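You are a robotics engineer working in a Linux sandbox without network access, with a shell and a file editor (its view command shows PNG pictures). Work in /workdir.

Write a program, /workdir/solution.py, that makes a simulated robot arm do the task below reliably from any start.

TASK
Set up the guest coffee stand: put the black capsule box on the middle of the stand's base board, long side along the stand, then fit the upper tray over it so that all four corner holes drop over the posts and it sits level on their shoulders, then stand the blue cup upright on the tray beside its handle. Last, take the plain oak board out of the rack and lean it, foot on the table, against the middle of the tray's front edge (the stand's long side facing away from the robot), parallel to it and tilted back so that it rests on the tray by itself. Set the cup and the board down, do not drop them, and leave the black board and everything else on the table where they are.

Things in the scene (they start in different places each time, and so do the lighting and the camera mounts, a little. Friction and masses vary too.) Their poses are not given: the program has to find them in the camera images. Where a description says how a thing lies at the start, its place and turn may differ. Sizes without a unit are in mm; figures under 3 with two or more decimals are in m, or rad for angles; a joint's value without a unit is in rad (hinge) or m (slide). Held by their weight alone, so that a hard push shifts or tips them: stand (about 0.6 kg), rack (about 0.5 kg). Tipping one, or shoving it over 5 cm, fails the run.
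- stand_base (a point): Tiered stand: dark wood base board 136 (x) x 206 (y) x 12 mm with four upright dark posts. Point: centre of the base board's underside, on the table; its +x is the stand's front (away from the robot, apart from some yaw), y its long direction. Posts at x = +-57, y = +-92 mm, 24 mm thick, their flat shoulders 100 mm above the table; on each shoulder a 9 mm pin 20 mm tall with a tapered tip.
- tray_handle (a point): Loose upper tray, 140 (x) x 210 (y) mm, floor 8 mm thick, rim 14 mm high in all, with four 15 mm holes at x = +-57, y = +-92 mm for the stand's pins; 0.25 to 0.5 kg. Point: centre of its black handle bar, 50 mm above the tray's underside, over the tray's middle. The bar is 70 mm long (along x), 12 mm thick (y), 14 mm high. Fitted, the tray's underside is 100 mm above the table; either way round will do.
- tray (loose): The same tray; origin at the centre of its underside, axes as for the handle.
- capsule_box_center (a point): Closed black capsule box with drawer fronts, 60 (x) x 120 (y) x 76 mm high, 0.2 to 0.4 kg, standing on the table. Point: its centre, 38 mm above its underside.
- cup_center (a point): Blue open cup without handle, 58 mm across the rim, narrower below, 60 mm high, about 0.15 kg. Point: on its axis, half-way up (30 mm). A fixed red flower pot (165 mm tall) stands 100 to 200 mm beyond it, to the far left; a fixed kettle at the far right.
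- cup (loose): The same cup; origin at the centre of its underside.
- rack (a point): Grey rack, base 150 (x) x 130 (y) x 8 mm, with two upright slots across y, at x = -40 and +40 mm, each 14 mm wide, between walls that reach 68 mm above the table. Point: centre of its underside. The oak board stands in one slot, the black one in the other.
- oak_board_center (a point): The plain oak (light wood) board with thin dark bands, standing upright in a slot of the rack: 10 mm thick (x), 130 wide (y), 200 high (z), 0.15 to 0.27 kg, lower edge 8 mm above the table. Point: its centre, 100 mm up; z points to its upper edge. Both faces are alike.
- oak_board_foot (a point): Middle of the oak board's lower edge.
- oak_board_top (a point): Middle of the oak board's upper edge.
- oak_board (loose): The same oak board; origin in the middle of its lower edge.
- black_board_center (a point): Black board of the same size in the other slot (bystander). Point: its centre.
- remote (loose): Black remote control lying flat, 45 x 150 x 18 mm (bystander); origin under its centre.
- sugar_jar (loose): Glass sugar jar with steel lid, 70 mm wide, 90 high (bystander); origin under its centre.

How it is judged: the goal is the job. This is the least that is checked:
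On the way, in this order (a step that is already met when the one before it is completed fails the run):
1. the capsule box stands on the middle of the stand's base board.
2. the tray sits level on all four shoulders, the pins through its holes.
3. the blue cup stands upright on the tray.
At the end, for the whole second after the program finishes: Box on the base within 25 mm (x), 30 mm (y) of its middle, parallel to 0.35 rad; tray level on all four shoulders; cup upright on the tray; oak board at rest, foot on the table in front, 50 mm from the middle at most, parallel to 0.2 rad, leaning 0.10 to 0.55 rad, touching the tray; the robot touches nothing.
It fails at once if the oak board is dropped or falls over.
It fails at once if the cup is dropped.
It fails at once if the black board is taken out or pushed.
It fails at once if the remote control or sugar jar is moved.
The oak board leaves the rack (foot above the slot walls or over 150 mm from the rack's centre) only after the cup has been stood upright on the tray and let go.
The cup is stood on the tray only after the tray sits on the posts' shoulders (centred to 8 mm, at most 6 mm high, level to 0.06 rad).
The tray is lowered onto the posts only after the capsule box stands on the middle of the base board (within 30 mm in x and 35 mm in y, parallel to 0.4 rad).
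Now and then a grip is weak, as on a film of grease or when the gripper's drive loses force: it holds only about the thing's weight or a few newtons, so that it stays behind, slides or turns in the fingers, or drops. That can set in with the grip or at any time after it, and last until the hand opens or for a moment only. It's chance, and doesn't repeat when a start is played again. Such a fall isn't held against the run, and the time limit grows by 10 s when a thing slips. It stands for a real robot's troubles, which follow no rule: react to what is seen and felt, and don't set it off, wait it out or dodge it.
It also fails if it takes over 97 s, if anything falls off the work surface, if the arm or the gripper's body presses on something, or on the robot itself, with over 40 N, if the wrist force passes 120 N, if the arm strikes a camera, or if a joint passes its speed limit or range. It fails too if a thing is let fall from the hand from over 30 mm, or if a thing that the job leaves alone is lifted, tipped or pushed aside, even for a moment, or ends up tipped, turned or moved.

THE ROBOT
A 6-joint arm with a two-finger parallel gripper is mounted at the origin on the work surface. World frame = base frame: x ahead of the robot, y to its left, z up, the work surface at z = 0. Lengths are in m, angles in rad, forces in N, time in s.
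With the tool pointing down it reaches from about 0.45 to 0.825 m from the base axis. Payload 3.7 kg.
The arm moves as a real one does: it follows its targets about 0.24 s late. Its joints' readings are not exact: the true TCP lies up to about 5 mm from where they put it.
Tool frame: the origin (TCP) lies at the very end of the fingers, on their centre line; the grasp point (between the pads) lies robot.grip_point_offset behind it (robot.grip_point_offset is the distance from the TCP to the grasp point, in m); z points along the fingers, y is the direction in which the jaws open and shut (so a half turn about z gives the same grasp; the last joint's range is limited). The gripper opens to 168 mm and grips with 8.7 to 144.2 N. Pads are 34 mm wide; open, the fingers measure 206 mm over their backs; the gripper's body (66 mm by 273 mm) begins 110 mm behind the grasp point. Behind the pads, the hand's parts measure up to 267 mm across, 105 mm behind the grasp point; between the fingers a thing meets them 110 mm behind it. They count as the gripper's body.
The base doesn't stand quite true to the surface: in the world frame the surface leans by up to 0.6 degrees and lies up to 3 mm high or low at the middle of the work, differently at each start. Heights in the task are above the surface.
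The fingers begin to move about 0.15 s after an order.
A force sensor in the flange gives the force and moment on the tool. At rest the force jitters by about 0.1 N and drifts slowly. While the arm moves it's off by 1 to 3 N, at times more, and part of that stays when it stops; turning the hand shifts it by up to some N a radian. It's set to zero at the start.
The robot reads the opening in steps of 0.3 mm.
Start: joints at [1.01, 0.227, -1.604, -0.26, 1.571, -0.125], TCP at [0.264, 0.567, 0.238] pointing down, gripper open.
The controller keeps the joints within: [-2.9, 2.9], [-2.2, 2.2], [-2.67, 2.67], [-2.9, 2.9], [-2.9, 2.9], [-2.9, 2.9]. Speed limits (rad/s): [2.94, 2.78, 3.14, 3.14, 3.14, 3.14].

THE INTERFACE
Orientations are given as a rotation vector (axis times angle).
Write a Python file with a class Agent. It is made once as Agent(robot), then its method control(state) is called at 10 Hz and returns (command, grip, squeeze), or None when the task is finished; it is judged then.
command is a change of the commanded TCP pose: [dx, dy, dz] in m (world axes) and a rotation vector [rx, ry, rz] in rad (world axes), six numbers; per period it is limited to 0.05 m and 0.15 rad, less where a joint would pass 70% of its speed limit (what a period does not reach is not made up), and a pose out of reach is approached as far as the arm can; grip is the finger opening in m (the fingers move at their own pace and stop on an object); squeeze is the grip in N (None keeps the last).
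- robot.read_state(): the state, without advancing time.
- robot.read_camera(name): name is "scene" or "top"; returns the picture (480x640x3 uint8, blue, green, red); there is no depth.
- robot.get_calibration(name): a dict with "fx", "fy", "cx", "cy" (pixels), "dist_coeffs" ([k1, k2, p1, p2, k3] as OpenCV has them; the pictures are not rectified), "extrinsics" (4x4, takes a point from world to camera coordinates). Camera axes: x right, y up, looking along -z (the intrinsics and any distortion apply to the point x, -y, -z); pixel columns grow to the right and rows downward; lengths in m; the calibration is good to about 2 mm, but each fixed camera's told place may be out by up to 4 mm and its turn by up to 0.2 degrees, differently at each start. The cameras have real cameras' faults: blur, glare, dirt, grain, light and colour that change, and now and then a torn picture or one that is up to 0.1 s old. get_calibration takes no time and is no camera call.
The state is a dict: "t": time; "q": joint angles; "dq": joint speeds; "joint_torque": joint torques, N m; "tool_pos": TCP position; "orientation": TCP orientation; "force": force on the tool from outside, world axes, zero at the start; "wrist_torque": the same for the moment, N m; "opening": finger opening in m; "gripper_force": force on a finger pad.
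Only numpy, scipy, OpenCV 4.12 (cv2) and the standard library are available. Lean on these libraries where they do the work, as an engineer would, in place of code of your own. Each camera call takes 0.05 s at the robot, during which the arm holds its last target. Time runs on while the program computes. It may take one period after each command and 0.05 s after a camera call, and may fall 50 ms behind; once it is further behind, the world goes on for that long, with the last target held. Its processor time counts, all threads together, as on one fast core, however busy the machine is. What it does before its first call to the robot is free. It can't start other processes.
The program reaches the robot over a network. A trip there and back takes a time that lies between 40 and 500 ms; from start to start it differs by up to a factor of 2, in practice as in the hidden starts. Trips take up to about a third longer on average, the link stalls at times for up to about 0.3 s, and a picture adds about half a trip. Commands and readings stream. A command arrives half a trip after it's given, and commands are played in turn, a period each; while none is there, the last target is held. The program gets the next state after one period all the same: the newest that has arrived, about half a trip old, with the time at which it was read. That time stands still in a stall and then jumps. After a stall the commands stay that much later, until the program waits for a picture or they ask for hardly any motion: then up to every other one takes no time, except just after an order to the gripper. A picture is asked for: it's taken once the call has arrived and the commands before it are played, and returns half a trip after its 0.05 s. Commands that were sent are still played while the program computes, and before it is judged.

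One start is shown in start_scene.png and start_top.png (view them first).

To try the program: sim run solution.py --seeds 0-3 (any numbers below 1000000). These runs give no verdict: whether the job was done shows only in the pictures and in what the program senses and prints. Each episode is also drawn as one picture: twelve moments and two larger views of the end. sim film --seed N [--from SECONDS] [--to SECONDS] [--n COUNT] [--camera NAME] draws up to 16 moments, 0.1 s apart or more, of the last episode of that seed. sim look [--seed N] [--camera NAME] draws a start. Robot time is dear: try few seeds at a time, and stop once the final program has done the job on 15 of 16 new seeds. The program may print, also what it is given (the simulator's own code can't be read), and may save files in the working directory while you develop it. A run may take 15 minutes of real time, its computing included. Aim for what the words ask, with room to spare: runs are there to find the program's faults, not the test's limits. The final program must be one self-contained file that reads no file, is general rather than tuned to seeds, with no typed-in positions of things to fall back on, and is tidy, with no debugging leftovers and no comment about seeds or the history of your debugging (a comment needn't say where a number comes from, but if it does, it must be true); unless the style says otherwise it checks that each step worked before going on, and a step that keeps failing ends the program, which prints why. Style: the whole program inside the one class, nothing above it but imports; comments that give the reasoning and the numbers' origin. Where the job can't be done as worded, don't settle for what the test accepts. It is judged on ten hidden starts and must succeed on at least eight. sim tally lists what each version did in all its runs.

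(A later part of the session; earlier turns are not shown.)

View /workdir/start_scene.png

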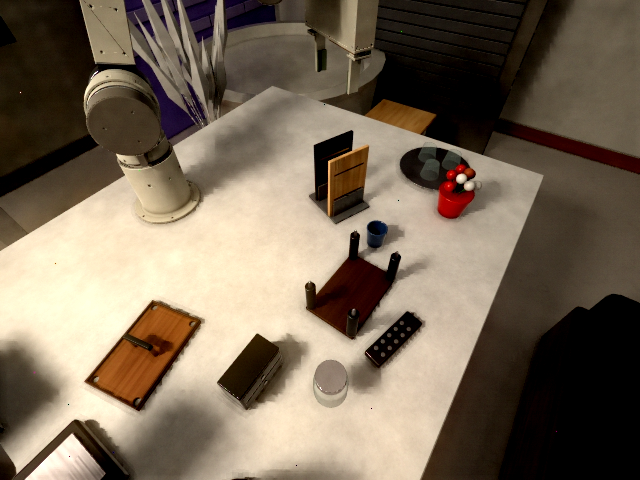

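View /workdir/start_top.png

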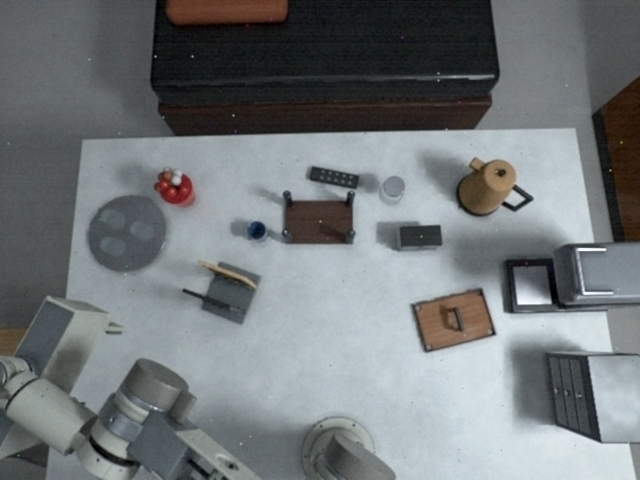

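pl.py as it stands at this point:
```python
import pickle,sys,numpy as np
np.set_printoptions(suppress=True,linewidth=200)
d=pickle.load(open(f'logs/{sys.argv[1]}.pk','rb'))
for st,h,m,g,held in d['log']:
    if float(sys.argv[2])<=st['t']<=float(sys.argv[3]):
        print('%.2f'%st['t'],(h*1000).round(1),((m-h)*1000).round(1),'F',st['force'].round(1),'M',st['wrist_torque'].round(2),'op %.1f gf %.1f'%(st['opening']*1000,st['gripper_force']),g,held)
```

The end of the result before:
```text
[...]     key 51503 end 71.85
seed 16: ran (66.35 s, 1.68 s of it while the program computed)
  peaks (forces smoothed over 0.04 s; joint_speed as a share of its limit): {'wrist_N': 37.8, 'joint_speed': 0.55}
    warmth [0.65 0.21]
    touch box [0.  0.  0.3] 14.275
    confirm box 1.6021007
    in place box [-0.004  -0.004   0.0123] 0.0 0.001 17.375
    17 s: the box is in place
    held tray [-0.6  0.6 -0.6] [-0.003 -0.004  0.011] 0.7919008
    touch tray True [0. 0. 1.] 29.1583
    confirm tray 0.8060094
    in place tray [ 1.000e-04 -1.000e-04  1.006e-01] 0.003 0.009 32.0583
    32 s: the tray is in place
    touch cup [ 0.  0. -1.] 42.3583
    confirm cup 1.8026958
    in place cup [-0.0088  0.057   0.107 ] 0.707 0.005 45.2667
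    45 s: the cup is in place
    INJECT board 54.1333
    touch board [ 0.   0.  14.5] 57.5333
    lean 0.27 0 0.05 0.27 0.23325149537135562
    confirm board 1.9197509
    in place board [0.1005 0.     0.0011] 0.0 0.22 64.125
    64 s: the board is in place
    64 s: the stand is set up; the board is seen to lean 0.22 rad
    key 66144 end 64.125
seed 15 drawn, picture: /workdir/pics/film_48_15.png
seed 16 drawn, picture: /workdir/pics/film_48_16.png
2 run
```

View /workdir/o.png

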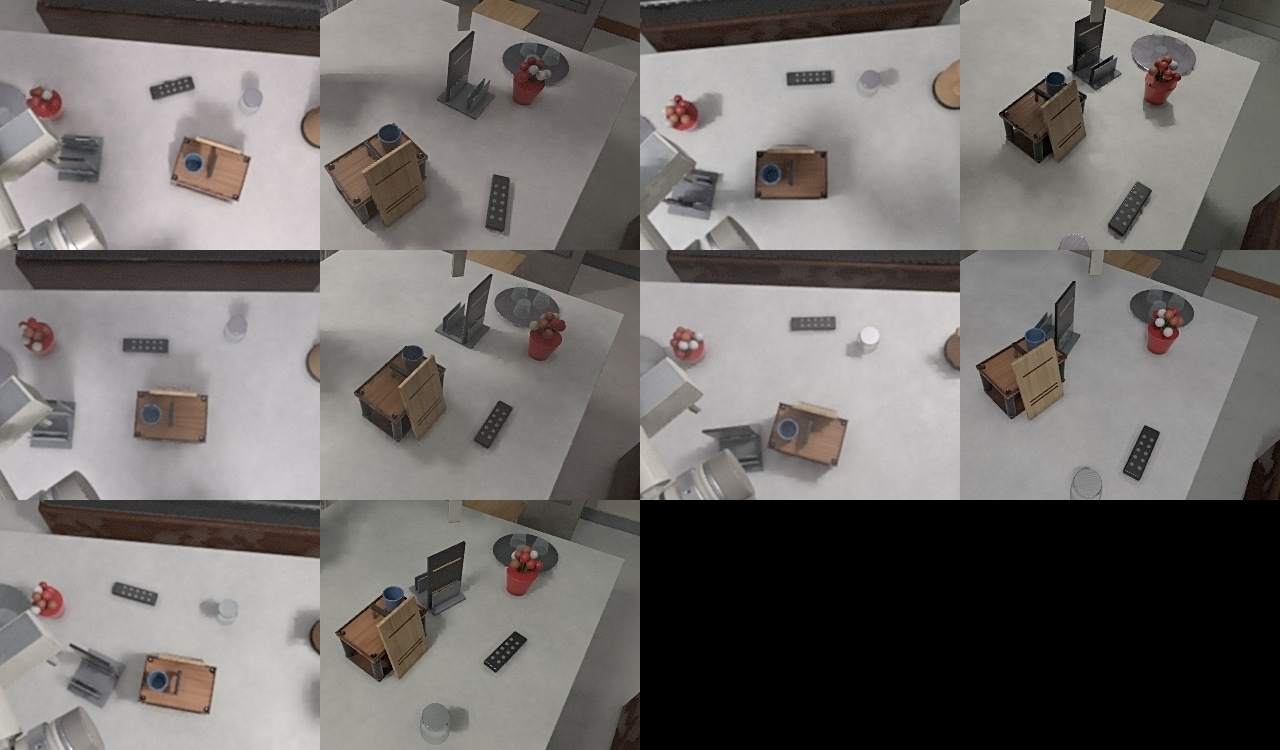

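```bash
cd /workdir; python3 pl.py 51503 21.4 23 | cut -c1-140; grep -v '#DBG' v3.py | grep -v 'if 0: print' > solution.py; cat -n solution.py; awk 'length>120' solution.py | wc -l
```

```text
21.48 [  441.     34.8    61.6 -1797.5     5.2] [-1.5 -0.4  4.  -1.3 -1.9] F [-1.5 -2.8 -2.8] M [ 0.03 -0.06 -0.07] op 59.9 gf 25.0 0.0 box
21.58 [  441.     34.8    61.6 -1797.5     5.2] [-1.2 -0.3  1.  -1.2 -1.6] F [-1.  -3.4 -2. ] M [ 0.03 -0.05 -0.06] op 59.9 gf 25.0 0.0 box
21.68 [  441.     34.8    61.6 -1797.5     5.2] [-0.2 -0.2  0.9 -0.8 -0.9] F [-1.7 -3.6 -1.5] M [ 0.04 -0.08 -0.08] op 59.9 gf 25.0 0.0 box
21.78 [  441.     34.8    61.  -1797.5     5.2] [ 0.6 -0.1  1.9 -0.4 -0.5] F [-1.4 -2.7 -1.3] M [ 0.04 -0.07 -0.08] op 59.9 gf 25.0 0.0 box
21.88 [  441.     34.8    60.4 -1797.5     5.2] [ 0.6  0.   2.4 -0.2 -0.4] F [-1.6 -2.6 -1.4] M [ 0.03 -0.06 -0.08] op 59.9 gf 25.0 0.0 box
21.98 [  441.     34.8    59.8 -1797.5     5.2] [ 0.4  0.1  2.6 -0.1 -0.4] F [-1.6 -3.  -1.7] M [ 0.03 -0.06 -0.08] op 59.9 gf 25.0 0.0 box
22.08 [  441.     34.8    59.2 -1797.5     5.2] [ 0.3  0.1  2.8 -0.1 -0.5] F [-1.4 -3.3 -1.2] M [ 0.03 -0.06 -0.08] op 59.9 gf 25.0 0.0 box
22.18 [  441.     34.8    58.6 -1797.5     5.2] [ 0.3  0.1  2.8 -0.1 -0.5] F [-1.7 -3.4 -1.4] M [ 0.03 -0.06 -0.08] op 59.9 gf 25.0 0.0 box
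22.28 [  441.     34.8    58.  -1797.5     5.2] [ 0.1  0.1  2.7 -0.1 -0.5] F [-1.3 -3.5 -1.3] M [ 0.04 -0.06 -0.08] op 59.9 gf 25.0 0.0 box
22.38 [  441.     34.8    57.4 -1797.5     5.2] [ 0.1  0.1  2.7 -0.1 -0.5] F [-1.1 -3.3 -1.1] M [ 0.04 -0.05 -0.07] op 59.9 gf 25.0 0.0 box
22.48 [  441.     34.8    56.8 -1797.5     5.2] [ 0.1  0.1  2.7 -0.1 -0.5] F [-1.3 -2.7 -1.1] M [ 0.01 -0.07 -0.07] op 59.9 gf 25.0 0.0 box
22.58 [  441.     34.8    58.9 -1797.5     5.2] [ 0.1  0.2  0.  -0.1 -0.4] F [-3.8 -1.7  4.3] M [ 0.15  0.65 -0.15] op 59.9 gf 25.0 0.0 box
22.68 [  441.     34.8    58.9 -1797.5     5.2] [ 0.6  0.2 -0.1  0.  -0.2] F [-13.4  -2.6  19.1] M [-0.03  3.16 -0.14] op 59.9 gf 25.0 0.0 b
22.78 [  441.     34.8    58.9 -1797.5     5.2] [ 1.   0.2 -0.2  0.1 -0.1] F [-19.6  -1.6  29.5] M [ 0.16  4.87 -0.11] op 59.9 gf 25.0 0.0 b
22.88 [  441.     34.8    58.9 -1797.5     5.2] [ 0.9  0.2 -0.3  0.1 -0.1] F [-13.4  -2.9  19.9] M [-0.15  3.1  -0.1 ] op 59.9 gf 25.0 0.088
22.98 [  441.     34.8    58.9 -1797.5     5.2] [ 0.7  0.2 -0.2  0.1 -0.2] F [ 0.7 -3.5  2.9] M [-0.24 -0.76 -0.02] op 59.9 gf 25.0 0.088 No
     1	from collections import deque
     2	from itertools import islice
     3	from types import SimpleNamespace as Record
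     4	
     5	import cv2
     6	import numpy as np
     7	from scipy.optimize import least_squares
     8	from scipy.spatial.transform import Rotation
     9	
    10	
    11	class Agent:
    12	    """Sets up the coffee stand: box, tray, cup, oak board.
    13	
    14	    Things are found by fitting their outlines to both cameras' pictures, and set down by touch.
    15	    The job is written as generators that yield one command per control period. After each step
    16	    the result is looked at; after a slip the thing is found anew and the step is done again.
    17	    """
    18	
    19	    class Setback(Exception):
    20	        """A step went wrong in a way that may be put right by doing it again."""
    21	
    22	    class Stop(Exception):
    23	        """The job can't go on."""
    24	
    25	    CAMERAS = ("scene", "top")
    26	    CELL = 0.004  # m; the search grid, a little coarser than a pixel (2 to 3 mm)
    27	    GRID_X = np.arange(0.10, 1.05, CELL)
    28	    GRID_Y = np.arange(-0.75, 0.75, CELL)
    29	    WIDE = 0.168  # m; the gripper's full opening
    30	    BUMP = 8.0  # N; well above the 3 N by which the force is off while the arm moves
    31	    YIELDING = 25.0  # N; squeezed so, a thing that lands early slides back well short of 120 N
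    32	    SEATED = (0.004, 0.004, 0.005, 0.03, 0.03, 0.02)  # m and rad; the tray's play on the pins
    33	    TRIES = 5
    34	
    35	    def __init__(self, robot):
    36	        cv2.setNumThreads(1)  # all threads' time counts, so more of them gain nothing
    37	        self.robot = robot
    38	        self.tip = robot.grip_point_offset
    39	        self.shapes = self.make_shapes()
    40	        self.bulks = self.make_bulks()
    41	        self.lenses = {camera: robot.get_calibration(camera) for camera in self.CAMERAS}
    42	        self.views = {camera: lens["extrinsics"] for camera, lens in self.lenses.items()}
    43	        self.swell = dict.fromkeys(self.CAMERAS, 0.0)  # pixels by which blur widens an outline
    44	        self.table = np.eye(4)
    45	        self.pictures, self.layers = {}, {}
    46	        self.things = {}  # the pose of everything that is known and not in the hand
    47	        self.state = None
    48	        self.hand = None  # the commanded hand position
    49	        self.held = None
    50	        self.last_hold = None  # the hand position at which a thing was last in the fingers
    51	        self.forces = deque(maxlen=5)
    52	        self.grip = self.opening = self.WIDE
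    53	        self.squeeze = 30.0
    54	        self.steps = self.job()
    55	
    56	    def control(self, state):
    57	        self.state = state
    58	        return next(self.steps, None)
    59	
    60	    # ------------------------------------------------------------------ shapes and poses
    61	
    62	    @staticmethod
    63	    def block(sx, sy, z0, z1, x=0, y=0):
    64	        """An upright block, given in mm and kept in m."""
    65	        corners = [(x + i * sx / 2, y + j * sy / 2, z) for z in (z0, z1)
    66	                   for i, j in ((1, 1), (-1, 1), (-1, -1), (1, -1))]
    67	        return Record(points=np.array(corners) / 1000, round=False)
    68	
    69	    @staticmethod
    70	    def cone(d0, d1, z0, z1, x=0, y=0):
    71	        """An upright cylinder or cone with the diameters d0 and d1, given in mm and kept in m."""
    72	        turns = np.linspace(0, 2 * np.pi, 16, endpoint=False)
    73	        rings = [(x + d / 2 * np.cos(a), y + d / 2 * np.sin(a), z)
    74	                 for d, z in ((d0, z0), (d1, z1)) for a in turns]
    75	        return Record(points=np.array(rings) / 1000, round=True)
    76	
    77	    def make_shapes(self):
    78	        """What each thing looks like: convex parts, and the marks that tell it from others.
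    79	
    80	        Sizes are the task's; those it leaves out (the cup's foot, the slot walls, the pot and
    81	        the kettle) were fitted to the camera pictures. `edged` counts the leading parts whose
    82	        outline the coarse search uses, `period` is the turn after which the thing looks the
    83	        same, `marks` are (cue, weight, points in mm), and `mix` weighs blue, green and red for
    84	        the best contrast with the pale table.
    85	        """
    86	        block, cone = self.block, self.cone
    87	        wood, grey, blue = (0.5, 0.4, 0.1), (0.25, 0.5, 0.25), (0.1, 0.4, 0.5)
    88	        posts = [(x, y) for x in (-57, 57) for y in (-92, 92)]
    89	
    90	        def mesh(xs, ys, zs):
    91	            return [(x, y, z) for x in xs for y in ys for z in zs]
    92	
    93	        def shape(parts, edged, period, mix, *marks):
    94	            return Record(parts=parts, edged=edged, period=period, mix=np.float32(mix), marks=marks)
    95	
    96	        floor = mesh((-45, 0, 45), (-70, -30, 30, 70), (12,))
    97	        boards = [block(10, 130, 8, 208, x) for x in (40, -40)]
    98	        walls = [block(22, 100, 8, 68, x) for x in (40, -40)]
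    99	        oak, black = (mesh((x,), (-45, 0, 45), (120, 180)) for x in (40, -40))
   100	        return {
   101	            "stand": shape([block(136, 206, 0, 12)] + [cone(24, 24, 12, 100, *p) for p in posts],
   102	                           1, np.pi, wood, ("dark", 0.5, floor), ("warm", 0.3, floor),
   103	                           ("dark", 1.0, mesh((-57, 57), (-92, 92), (60, 90)))),
   104	            "tray": shape([block(140, 210, 0, 14)], 1, np.pi, wood, ("warm", 1.0, floor)),
   105	            "box": shape([block(60, 120, 0, 76)], 1, np.pi, grey,
   106	                         ("dark", 1.0, mesh((-20, 20), (-50, 0, 50), (12, 60))),
   107	                         ("warm", -0.5, mesh((0,), (-40, 0, 40), (60,))),
   108	                         ("solid", -0.5, mesh((-50, 50), (-40, 40), (60,)) + mesh((0,), (-80, 80), (60,)))),
   109	            "rack": shape([block(150, 130, 0, 8)] + boards + walls, 3, 2 * np.pi, wood,
   110	                          ("dark", 0.4, mesh((-55, 0, 55), (-45, 45), (12,))),
   111	                          ("dark", 0.5, black), ("warm", 0.7, oak), ("warm", -0.4, black),
   112	                          ("solid", -0.7, mesh((-75, 0, 75), (-45, 45), (180,)))),
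   113	            "cup": shape([cone(44, 58, 0, 60)], 1, 0, blue,
   114	                         ("blue", 1.0, mesh((-10, 10), (-10, 10), (30, 60)))),
   115	            "emptied rack": shape([block(150, 130, 0, 8), boards[1]] + walls, 0, 0, wood),
   116	            "board": shape([block(10, 130, 0, 200)], 1, np.pi, wood),
   117	            "remote": shape([block(45, 150, 0, 18)], 1, np.pi, grey,
   118	                            ("dark", 0.5, mesh((-12, 12), (-60, -20, 20, 60), (12,)))),
   119	            "pot": shape([cone(68, 100, 0, 80)], 1, 0, wood,
   120	                         ("red", 1.5, mesh((-18, 18), (-18, 18), (30, 60)))),
   121	            "kettle": shape([cone(140, 100, 0, 165)], 1, 0, wood,
   122	                            ("warm", 1.5, mesh((-35, 0, 35), (-35, 0, 35), (40, 90, 140)))),
   123	            "jar": shape([cone(68, 68, 86, 90)], 1, 0, grey,
   124	 ("solid", -0.3, mesh((-20, 20), (-20, 20), (30, 90)))),
   125	        }
   126	
   127	    @staticmethod
   128	    def pose(position, yaw=0.0, pitch=0.0):
   129	        """A 4x4 pose: turned by yaw about z, then by pitch about its own y."""
   130	        c, s, cp, sp = np.cos(yaw), np.sin(yaw), np.cos(pitch), np.sin(pitch)
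   131	        return np.array([[c * cp, -s, c * sp, position[0]], [s * cp, c, s * sp, position[1]],
   132	                         [-sp, 0, cp, position[2]], [0, 0, 0, 1.0]])
   133	
   134	    @staticmethod
   135	    def nudge(six):
   136	        """The pose of a shift and a rotation vector."""
   137	        pose = np.eye(4)
   138	        pose[:3, :3], pose[:3, 3] = cv2.Rodrigues(np.array(six[3:], float))[0], six[:3]
   139	        return pose
   140	
   141	    @staticmethod
   142	    def apply(pose, points):
   143	        return np.asarray(points) @ pose[:3, :3].T + pose[:3, 3]
   144	
   145	    @staticmethod
   146	    def yaw_of(pose):
   147	        return np.arctan2(-pose[0, 1], pose[1, 1])
   148	
   149	    # ------------------------------------------------------------------ vision
   150	
   151	    def project(self, camera, points, view=None):
   152	        """Pixels of world points (own code: cv2.projectPoints spends its time on Jacobians)."""
   153	        lens = self.lenses[camera]
   154	        p = self.apply(self.views[camera] if view is None else view, points)
   155	        x, y = p[..., 0] / -p[..., 2], p[..., 1] / p[..., 2]
   156	        k1, k2, p1, p2, k3 = lens["dist_coeffs"]
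   157	        r2 = x * x + y * y
   158	        gain = 1 + r2 * (k1 + r2 * (k2 + r2 * k3)) + 2 * (p1 * y + p2 * x)
   159	        return np.stack([lens["fx"] * (x * gain + p2 * r2) + lens["cx"],
   160	                         lens["fy"] * (y * gain + p1 * r2) + lens["cy"]], -1)
   161	
   162	    def develop(self, camera, frames):
   163	        """Keep a picture divided by the table's local colour, which takes out the lighting."""
   164	        a, b, c = frames
   165	        median = np.maximum(np.minimum(a, b), np.minimum(np.maximum(a, b), c))
   166	        picture = median.astype(np.float32) + 2
   167	        small = cv2.resize(picture, (80, 60), interpolation=cv2.INTER_AREA)
   168	        # Closing over 15 x 8 = 120 pixels wipes out every dark thing up to the tray's size.
   169	        table = cv2.morphologyEx(cv2.medianBlur(small, 3), cv2.MORPH_CLOSE, np.ones((15, 15)))
   170	        table = cv2.resize(cv2.GaussianBlur(table, (0, 0), 2), picture.shape[1::-1])
   171	        self.pictures[camera] = picture / table
   172	        self.layers = {}
   173	
   174	    def layer(self, z):
   175	        """Both pictures laid on the plane z above the table: colour cues and brightness slopes.
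   176	
   177	        On that plane a point of a thing at height z has the same offset from the thing's
   178	        origin wherever the thing stands, so a search is a sum of shifted maps.
   179	        """
   180	        z = round(z, 3)
   181	        if z not in self.layers:
   182	            x, y = np.meshgrid(self.GRID_X, self.GRID_Y, indexing="ij")
   183	            plane = np.stack([x, y, np.full_like(x, z)], -1)[::4, ::4]
   184	            cues = dict.fromkeys(("dark", "warm", "blue", "red"), 0)
   185	            cues.update(solid=1, slopes=[])
   186	            # The scene camera's colours drown in dim light, so the top camera's count more.
   187	            for camera, trust in zip(self.CAMERAS, (0.3, 0.7)):
   188	                pixels = self.project(camera, self.apply(self.table, plane)).astype(np.float32)
   189	                pixels = cv2.warpAffine(pixels, np.eye(2, 3) * 4, x.shape[::-1],
   190	                                        borderMode=cv2.BORDER_REPLICATE)
   191	                flat = cv2.remap(self.pictures[camera], pixels, None, cv2.INTER_LINEAR,
   192	                                 borderMode=cv2.BORDER_REPLICATE)
   193	                b, g, r = cv2.split(cv2.GaussianBlur(flat, (0, 0), 0.9))
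   194	                light = (np.minimum(b, r) + g) / 2
   195	                tint = (r - b) / (r + b + 0.1)
   196	                dark = np.clip((0.85 - light) / 0.45, 0, 1)
   197	                cues["dark"] += dark / 2
   198	                cues["solid"] = np.minimum(cues["solid"], dark)
   199	                cues["warm"] += trust * np.clip(tint / 0.25, 0, 1)
   200	                cues["blue"] += trust * np.clip(-tint / 0.25, 0, 1)
   201	                cues["red"] += trust * np.clip(((r - g) / (r + g + 0.1) - 0.25) / 0.25, 0, 1)
   202	                cues["slopes"].append(np.gradient(np.sqrt(light)))
   203	            self.layers[z] = cues
   204	        return self.layers[z]
   205	
   206	    def search(self, name, allowed, lift, count):
   207	        """The best few (score, x, y, yaw) for a thing that stands `lift` above the table."""
   208	        shape = self.shapes[name]
   209	        rows, cols = np.nonzero(allowed)
   210	        pad = 32  # cells: the longest offset is the tray's half diagonal, 126 mm
   211	        i0, i1 = max(rows.min(), pad), min(rows.max() + 1, allowed.shape[0] - pad)
   212	        j0, j1 = max(cols.min(), pad), min(cols.max() + 1, allowed.shape[1] - pad)
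   213	
   214	        def shifted(image, offset):
   215	            i, j = (round(v / self.CELL) for v in offset)
   216	            return image[i0 + i:i1 + i, j0 + j:j1 + j]
   217	
   218	        def edge_map(point_pair, normal, turn):
< truncated lines 235-906 >
...0.015, -0.03, 0.03)]
   891	        return max(choices, key=lambda c: min(c[2], 0.114 * (c[0] - 0.1), 0.012) + 0.005 * c[0] - 0.04 * abs(c[1]))
   892	
   893	    def tilt_to_rim(self, lean, side):
   894	        """Tilt the board about its foot, held just off the table; returns the tilt reached."""
   895	        def hand(tilt):
   896	            return self.raised(self.hand_for(self.leaning(lean, side, tilt)), 0.0025)
   897	
   898	        # The rim is expected within 0.08 rad, that is 9 mm.
   899	        first = max(lean - 0.08, 0)
   900	        for tilt in (0, first / 2, first):
   901	            yield from self.move(hand(tilt), 0.08)
   902	        yield from self.settle()
   903	        axis = self.hand_pose(self.hand)[:3, 1]
   904	        highest = -np.inf
   905	        for tilt in np.arange(first, lean + 0.1, 0.007):
   906	            yield from self.tick(hand(tilt))
   907	            # The moment creeps up with the tilt, and drops by 0.3 N m or more at the rim.
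   908	            moment = self.state["wrist_torque"] @ axis
   909	            highest = max(highest, moment)
   910	            if moment < highest - 0.16:
   911	                tilt += self.hand[4] - self.measured()[4]
   912	                yield from self.tick(hand(tilt))
   913	                break
   914	        return tilt
   915	
   916	    def lean_board(self):
   917	        lean, side, room = self.plan_lean()
   918	        # Where the room is small the foot first comes down nearer to the stand.
   919	        first = lean - max(0.011 - room, 0) / 0.114
   920	        upright = self.leaning(first, side, 0)
   921	        # Held by its narrow sides, the board isn't forced against the slot's walls, and the
   922	        # fingers open clear of it and the tray. It hangs upright until its foot is down.
   923	        plan = self.choose("board", [(self.pose((0, 0, z)), 0.13, [upright], 0.2 * (z - 0.155)) for z in (0.155, 0.18)])
   924	        yield from self.pick("board", plan, 35)
   925	        yield from self.move(self.raised(self.hand, 0.075), 0.15)  # gently out of the 60 mm slot
   926	        self.held.lifting = False
   927	        yield from self.travel(self.hand_for(upright), 0.05)
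   928	        yield from self.set_down(upright)
   929	        self.held.pose = np.linalg.inv(self.hand_pose(self.hand)) @ upright
   930	        self.squeeze = 55  # against pivoting between the pads when it meets the rim
   931	        tilt = yield from self.tilt_to_rim(first, side)
   932	        # Touching the table and the rim has told where the board truly is; now set the lean.
   933	        self.held.pose = np.linalg.inv(self.hand_pose(self.raised(self.hand, -0.0025))) @ self.leaning(tilt, side, tilt)
   934	        final = self.hand_for(self.leaning(lean, side, lean - 0.005))
   935	        yield from self.move(self.raised(final, 0.0025), 0.05)
   936	        yield from self.lower(self.raised(final, 0.0003), 0.01)
   937	        yield from self.release()
   938	
   939	    # ------------------------------------------------------------------ checking and recovering
   940	
   941	    def look_from(self, bearing):
   942	        """Take the hand aside, to mid reach and above the boards (208 mm), and look."""
   943	        yield from self.travel(np.array([0.58 * np.cos(bearing), 0.58 * np.sin(bearing), 0.26, bearing, 0]), 0)
   944	        yield from self.wait(0.2)
   945	        self.look()
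   946	
   947	    def let_go(self):
   948	        """After a setback, put back what is still held and free the fingers."""
   949	        try:
   950	            lifting = self.held and self.held.lifting
   951	            if lifting:
   952	                self.held.lifting = False
   953	            yield from self.halt()
   954	            if self.held:
   955	                yield from self.settle()
   956	                if not lifting:
   957	                    yield from self.travel(self.held.taken, 0.03)
   958	                self.squeeze = min(self.squeeze, self.YIELDING)
   959	                yield from self.lower(self.raised(self.held.taken, 0.001), 0.08)
   960	                yield from self.release()
   961	        except self.Setback as why:
   962	            self.report(why)
   963	        if self.grip != self.opening:
   964	            yield from self.jaws(self.opening)
   965	
   966	    def confirm(self, name):
   967	        """Look for a thing where it was just set down; returns its pose, or None."""
   968	        pose, stand = self.things[name], self.things["stand"]
   969	        if name == "tray":
   970	            pose, found = self.fit(name, pose, self.SEATED)
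   971	            return pose if found > 0.4 else None
   972	        if name == "board":
   973	            side = (np.linalg.inv(stand) @ pose)[1, 3]
   974	            result, wrong = (self.scan(name, [self.leaning(a, side, a) for a in leans], stand, 0, 0.008)
   975	                             for leans in (np.arange(0.13, 0.47, 0.015), np.r_[0.03:0.1:0.02, 0.5:0.7:0.02]))
   976	            if wrong.score > result.score + 0.15:  # only clear evidence outweighs what was felt
   977	                result = wrong
   978	        else:
   979	            result = self.scan(name, [pose], stand, 0.008, 0.008)
   980	        # In trial pictures a thing scored over 1.3 where it was; where it wasn't, the board
   981	        # scored up to 0.9 (the tray is wooden too) and the others up to 0.4.
   982	        return result.pose if result.score > (1.1 if name == "board" else 0.8) else None
   983	
   984	    def toppled(self, name, place, yaws):
   985	        """Poses of the box or the cup on its side, with its middle over a place."""
   986	        # The cup's axis then slopes by its taper, 7 mm in 60.
   987	        height, pitch, middle = {"box": (0.03, np.pi / 2, 0.038), "cup": (0.0253, np.pi / 2 - 0.116, 0.03)}[name]
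   988	        return [place @ self.pose((0, 0, height), yaw, pitch) @ self.pose((0, 0, -middle)) for yaw in yaws]
   989	
   990	    def locate_board(self):
   991	        """The board in its slot, leaning on the tray, or standing under where it was held."""
   992	        rack, stand = self.things["emptied rack"], self.things["stand"]
   993	        results = [self.scan("board", [self.in_slot()], rack, 0.004, 0.04),
   994	                   self.scan("board", [self.leaning(a, 0, a) for a in np.arange(0.05, 0.7, 0.02)], stand, 0, 0.06)]
   995	        under = self.table @ self.pose((*self.last_hold[:2], 0), self.last_hold[3])
   996	        if self.clearance(self.apply(under, self.thing_points("board"))) > 0:
   997	            results.append(self.scan("board", [under], under, 0.012, 0.012))
   998	        best = max(results, key=lambda result: result.score)
   999	        return best.pose if best.score > 1.2 else None
  1000	
  1001	    def locate_tray(self):
  1002	        pose, found = self.fit("tray", self.things["stand"] @ self.pose((0, 0, 0.1)), self.SEATED)
  1003	        if found > 0.7:
  1004	            return pose
  1005	        # On the table, or on top of the pins.
  1006	        best = max((self.find("tray", self.area(self.last_hold, 0, 0.2), lift) for lift in (0, 0.12)),
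  1007	                   key=lambda result: result.score)
  1008	        return best.pose if best.score > 1.8 else None
  1009	
  1010	    def locate_small(self, name):
  1011	        """The box or the cup, upright or on its side, on the stand or on the table."""
  1012	        stand = self.things["stand"]
  1013	        turns = np.arange(-16, 16) * np.pi / 32
  1014	        lift, upright, lying = (0.012, turns, turns) if name == "box" else (0.108, [0], 2 * turns)
  1015	        if np.hypot(*(self.last_hold[:2] - stand[:2, 3])) < 0.2:
  1016	            place = stand @ self.pose((0, 0, lift))
  1017	            poses = [place @ self.pose((0, 0, 0), yaw) for yaw in upright] + self.toppled(name, place, lying)
  1018	            best = self.scan(name, poses, stand, 0.036, 0.048 if name == "box" else 0.072)
  1019	            if best.score > 1.25:
  1020	                return best.pose
  1021	        # Even for a toppled thing, the best match of an upright one lies close by.
  1022	        best = self.find(name, self.area(self.last_hold, 0, 0.2))
  1023	        if best.pose is None:
  1024	            return None
  1025	        results = [(best.pose, best.found)]
  1026	        for yaws in np.split(lying, 2):
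  1027	            near = self.scan(name, self.toppled(name, best.pose, yaws), self.table, 0.028, 0.028)
  1028	            results.append(self.fit(name, near.pose, (0, 0.01, 0.01, 0.1, 0, 0)))
  1029	        scores = [self.scan(name, [pose], self.table, 0, 0).score + found for pose, found in results]
  1030	        return results[np.argmax(scores)][0] if max(scores) > 1.5 else None
  1031	
  1032	    def locate(self, name):
  1033	        """Find a thing anew. The limits lie between right and wrong matches in trial pictures."""
  1034	        self.things.pop(name, None)
  1035	        pose = self.locate_board() if name == "board" else self.locate_tray() if name == "tray" else self.locate_small(name)
  1036	        if pose is None:
  1037	            raise self.Stop(f"the {name} isn't found in any pose from which it could be picked up")
  1038	        # The box's top looks like its underside, but it will have toppled away from where it fell.
  1039	        if name == "box" and pose[2, 2] < 0.5 and (self.apply(pose, (0, 0, 0.038)) - self.last_hold[:3]) @ pose[:3, 2] < 0:
  1040	            pose = pose @ self.nudge((0, 0, 0.076, np.pi, 0, 0))
  1041	        return pose
  1042	
  1043	    def stand_up(self, name):
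  1044	        """Turn the toppled box or cup upright, on the nearest free spot of the table.
  1045	
  1046	        It is set on its lower edge, 0.3 rad from upright (both balance at 0.67), and settles
  1047	        from there. That way the hand tilts by only about 0.6 rad at either end.
  1048	        """
  1049	        edge, middle, width, radius = {"box": (0.03, 0.038, 0.12, 67), "cup": (0.022, 0.032, 0.054, 40)}[name]
  1050	        x, y, _ = self.apply(self.things[name], (0, 0, middle))
  1051	        room = self.lattice((-radius, radius), (-radius, radius), (0, 80))
  1052	        steps = np.arange(-4, 5) * 0.04
  1053	        # Ties go to the middle of the table, away from the machines at its end.
  1054	        spots = sorted(((x + dx, y + dy, 0) for dx in steps for dy in steps if 0.5 < np.hypot(x + dx, y + dy) < 0.72),
  1055	                       key=lambda spot: np.hypot(spot[0] - x, spot[1] - y) + 0.6 * abs(spot[1]))
  1056	        free = (spot for spot in spots if self.clearance(room + spot, name) > 0.015)
  1057	        goals = [self.table @ self.pose(spot, yaw) @ self.pose((edge, 0, 0), 0, 0.3) @ self.pose((-edge, 0, 0))
  1058	                 for spot in islice(free, 2) for yaw in np.arange(8) * np.pi / 4]
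  1059	        plan = self.choose(name, [(self.pose((0, 0, middle), 0, pitch) @ self.pose((0, 0, 0), flip), width, goals, 0)
  1060	                                  for pitch in (-0.85, -0.95, -1.05) for flip in (0, np.pi)])
  1061	        yield from self.pick(name, plan, 40)
  1062	        yield from self.travel(self.hand_for(plan.goal), 0.05)
  1063	        yield from self.set_down(plan.goal)
  1064	        yield from self.release()
  1065	
  1066	    def in_place(self, name):
  1067	        """Whether a thing is where it belongs, with room to spare against the task's limits."""
  1068	        pose = np.linalg.inv(self.things["stand"]) @ self.things[name]
  1069	        x, y, z = np.abs(pose[:3, 3])
  1070	        turn, tilt = abs(np.sin(self.yaw_of(pose))), np.arccos(min(pose[2, 2], 1))
  1071	        return {"box": x < 0.015 and y < 0.02 and turn < 0.2 and tilt < 0.1,
  1072	                "tray": max(x, y, abs(z - 0.1)) < 0.007 and tilt < 0.05,
  1073	                "cup": z > 0.1 and x < 0.04 and 0.03 < y < 0.075 and tilt < 0.1,
  1074	                "board": x < 0.15 and y < 0.042 and turn < 0.15 and 0.12 < tilt < 0.47}[name]
  1075	
  1076	    def follow_stand(self):
  1077	        """Measure the bare stand again, in case it was nudged; 1.5 mm is within the noise."""
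  1078	        pose, found = self.fit("stand", self.things["stand"], (0.01, 0.01, 0, 0, 0, 0.1), (6, 3, 2))
  1079	        if found > 0.5 and np.abs(self.apply(pose - self.things["stand"], [(0, 0.1, 0), (0, -0.1, 0)])).max() > 0.0015:
  1080	            self.things["stand"] = pose
  1081	
  1082	    def accomplish(self, name, step, bearing):
  1083	        """Do a step until it is seen to have worked. `bearing` is where the hand goes next."""
  1084	        for _ in range(self.TRIES):
  1085	            try:
  1086	                if self.things[name][2, 2] < 0.5:
  1087	                    yield from self.stand_up(name)
  1088	                    raise self.Setback(f"the {name} had toppled and was stood up again")
  1089	                yield from step()
  1090	                yield from self.look_from(bearing)
  1091	                pose = self.confirm(name)
  1092	            except self.Setback as why:
  1093	                self.report(why)
  1094	                yield from self.let_go()
  1095	                # To the left of a thing, the arm hides it from neither camera.
  1096	                yield from self.look_from(min(np.arctan2(self.last_hold[1], self.last_hold[0]) + 0.65, 1.2))
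  1097	                pose = None
  1098	            self.things[name] = self.locate(name) if pose is None else pose
  1099	            if self.things["tray"][2, 3] < 0.05:
  1100	                self.follow_stand()
  1101	            if self.in_place(name):
  1102	                self.report(f"the {name} is in place")
  1103	                return
  1104	        raise self.Stop(f"the {name} is not in place after {self.TRIES} tries")
  1105	
  1106	    def report(self, text):
  1107	        print(f"{self.state['t']:.0f} s: {text}")
  1108	
  1109	    def job(self):
  1110	        self.hand = self.measured()
  1111	        try:
  1112	            for _ in range(self.TRIES):
  1113	                try:
  1114	                    self.survey()
  1115	                    break
  1116	                except self.Setback as why:
  1117	                    self.report(why)
  1118	            else:
  1119	                raise self.Stop("the things can't all be found")
  1120	            yield from self.accomplish("box", self.place_box, -0.6)
  1121	            yield from self.accomplish("tray", self.fit_tray, 0.7)
  1122	            yield from self.accomplish("cup", self.place_cup, 0.75)
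  1123	            yield from self.accomplish("board", self.lean_board, 0.75)
  1124	            lean = np.arccos((np.linalg.inv(self.table) @ self.things["board"])[2, 2])
  1125	            self.report(f"the stand is set up; the board is seen to lean {lean:.2f} rad")
  1126	        except self.Stop as why:
  1127	            self.report(f"stopped: {why}")
2
```

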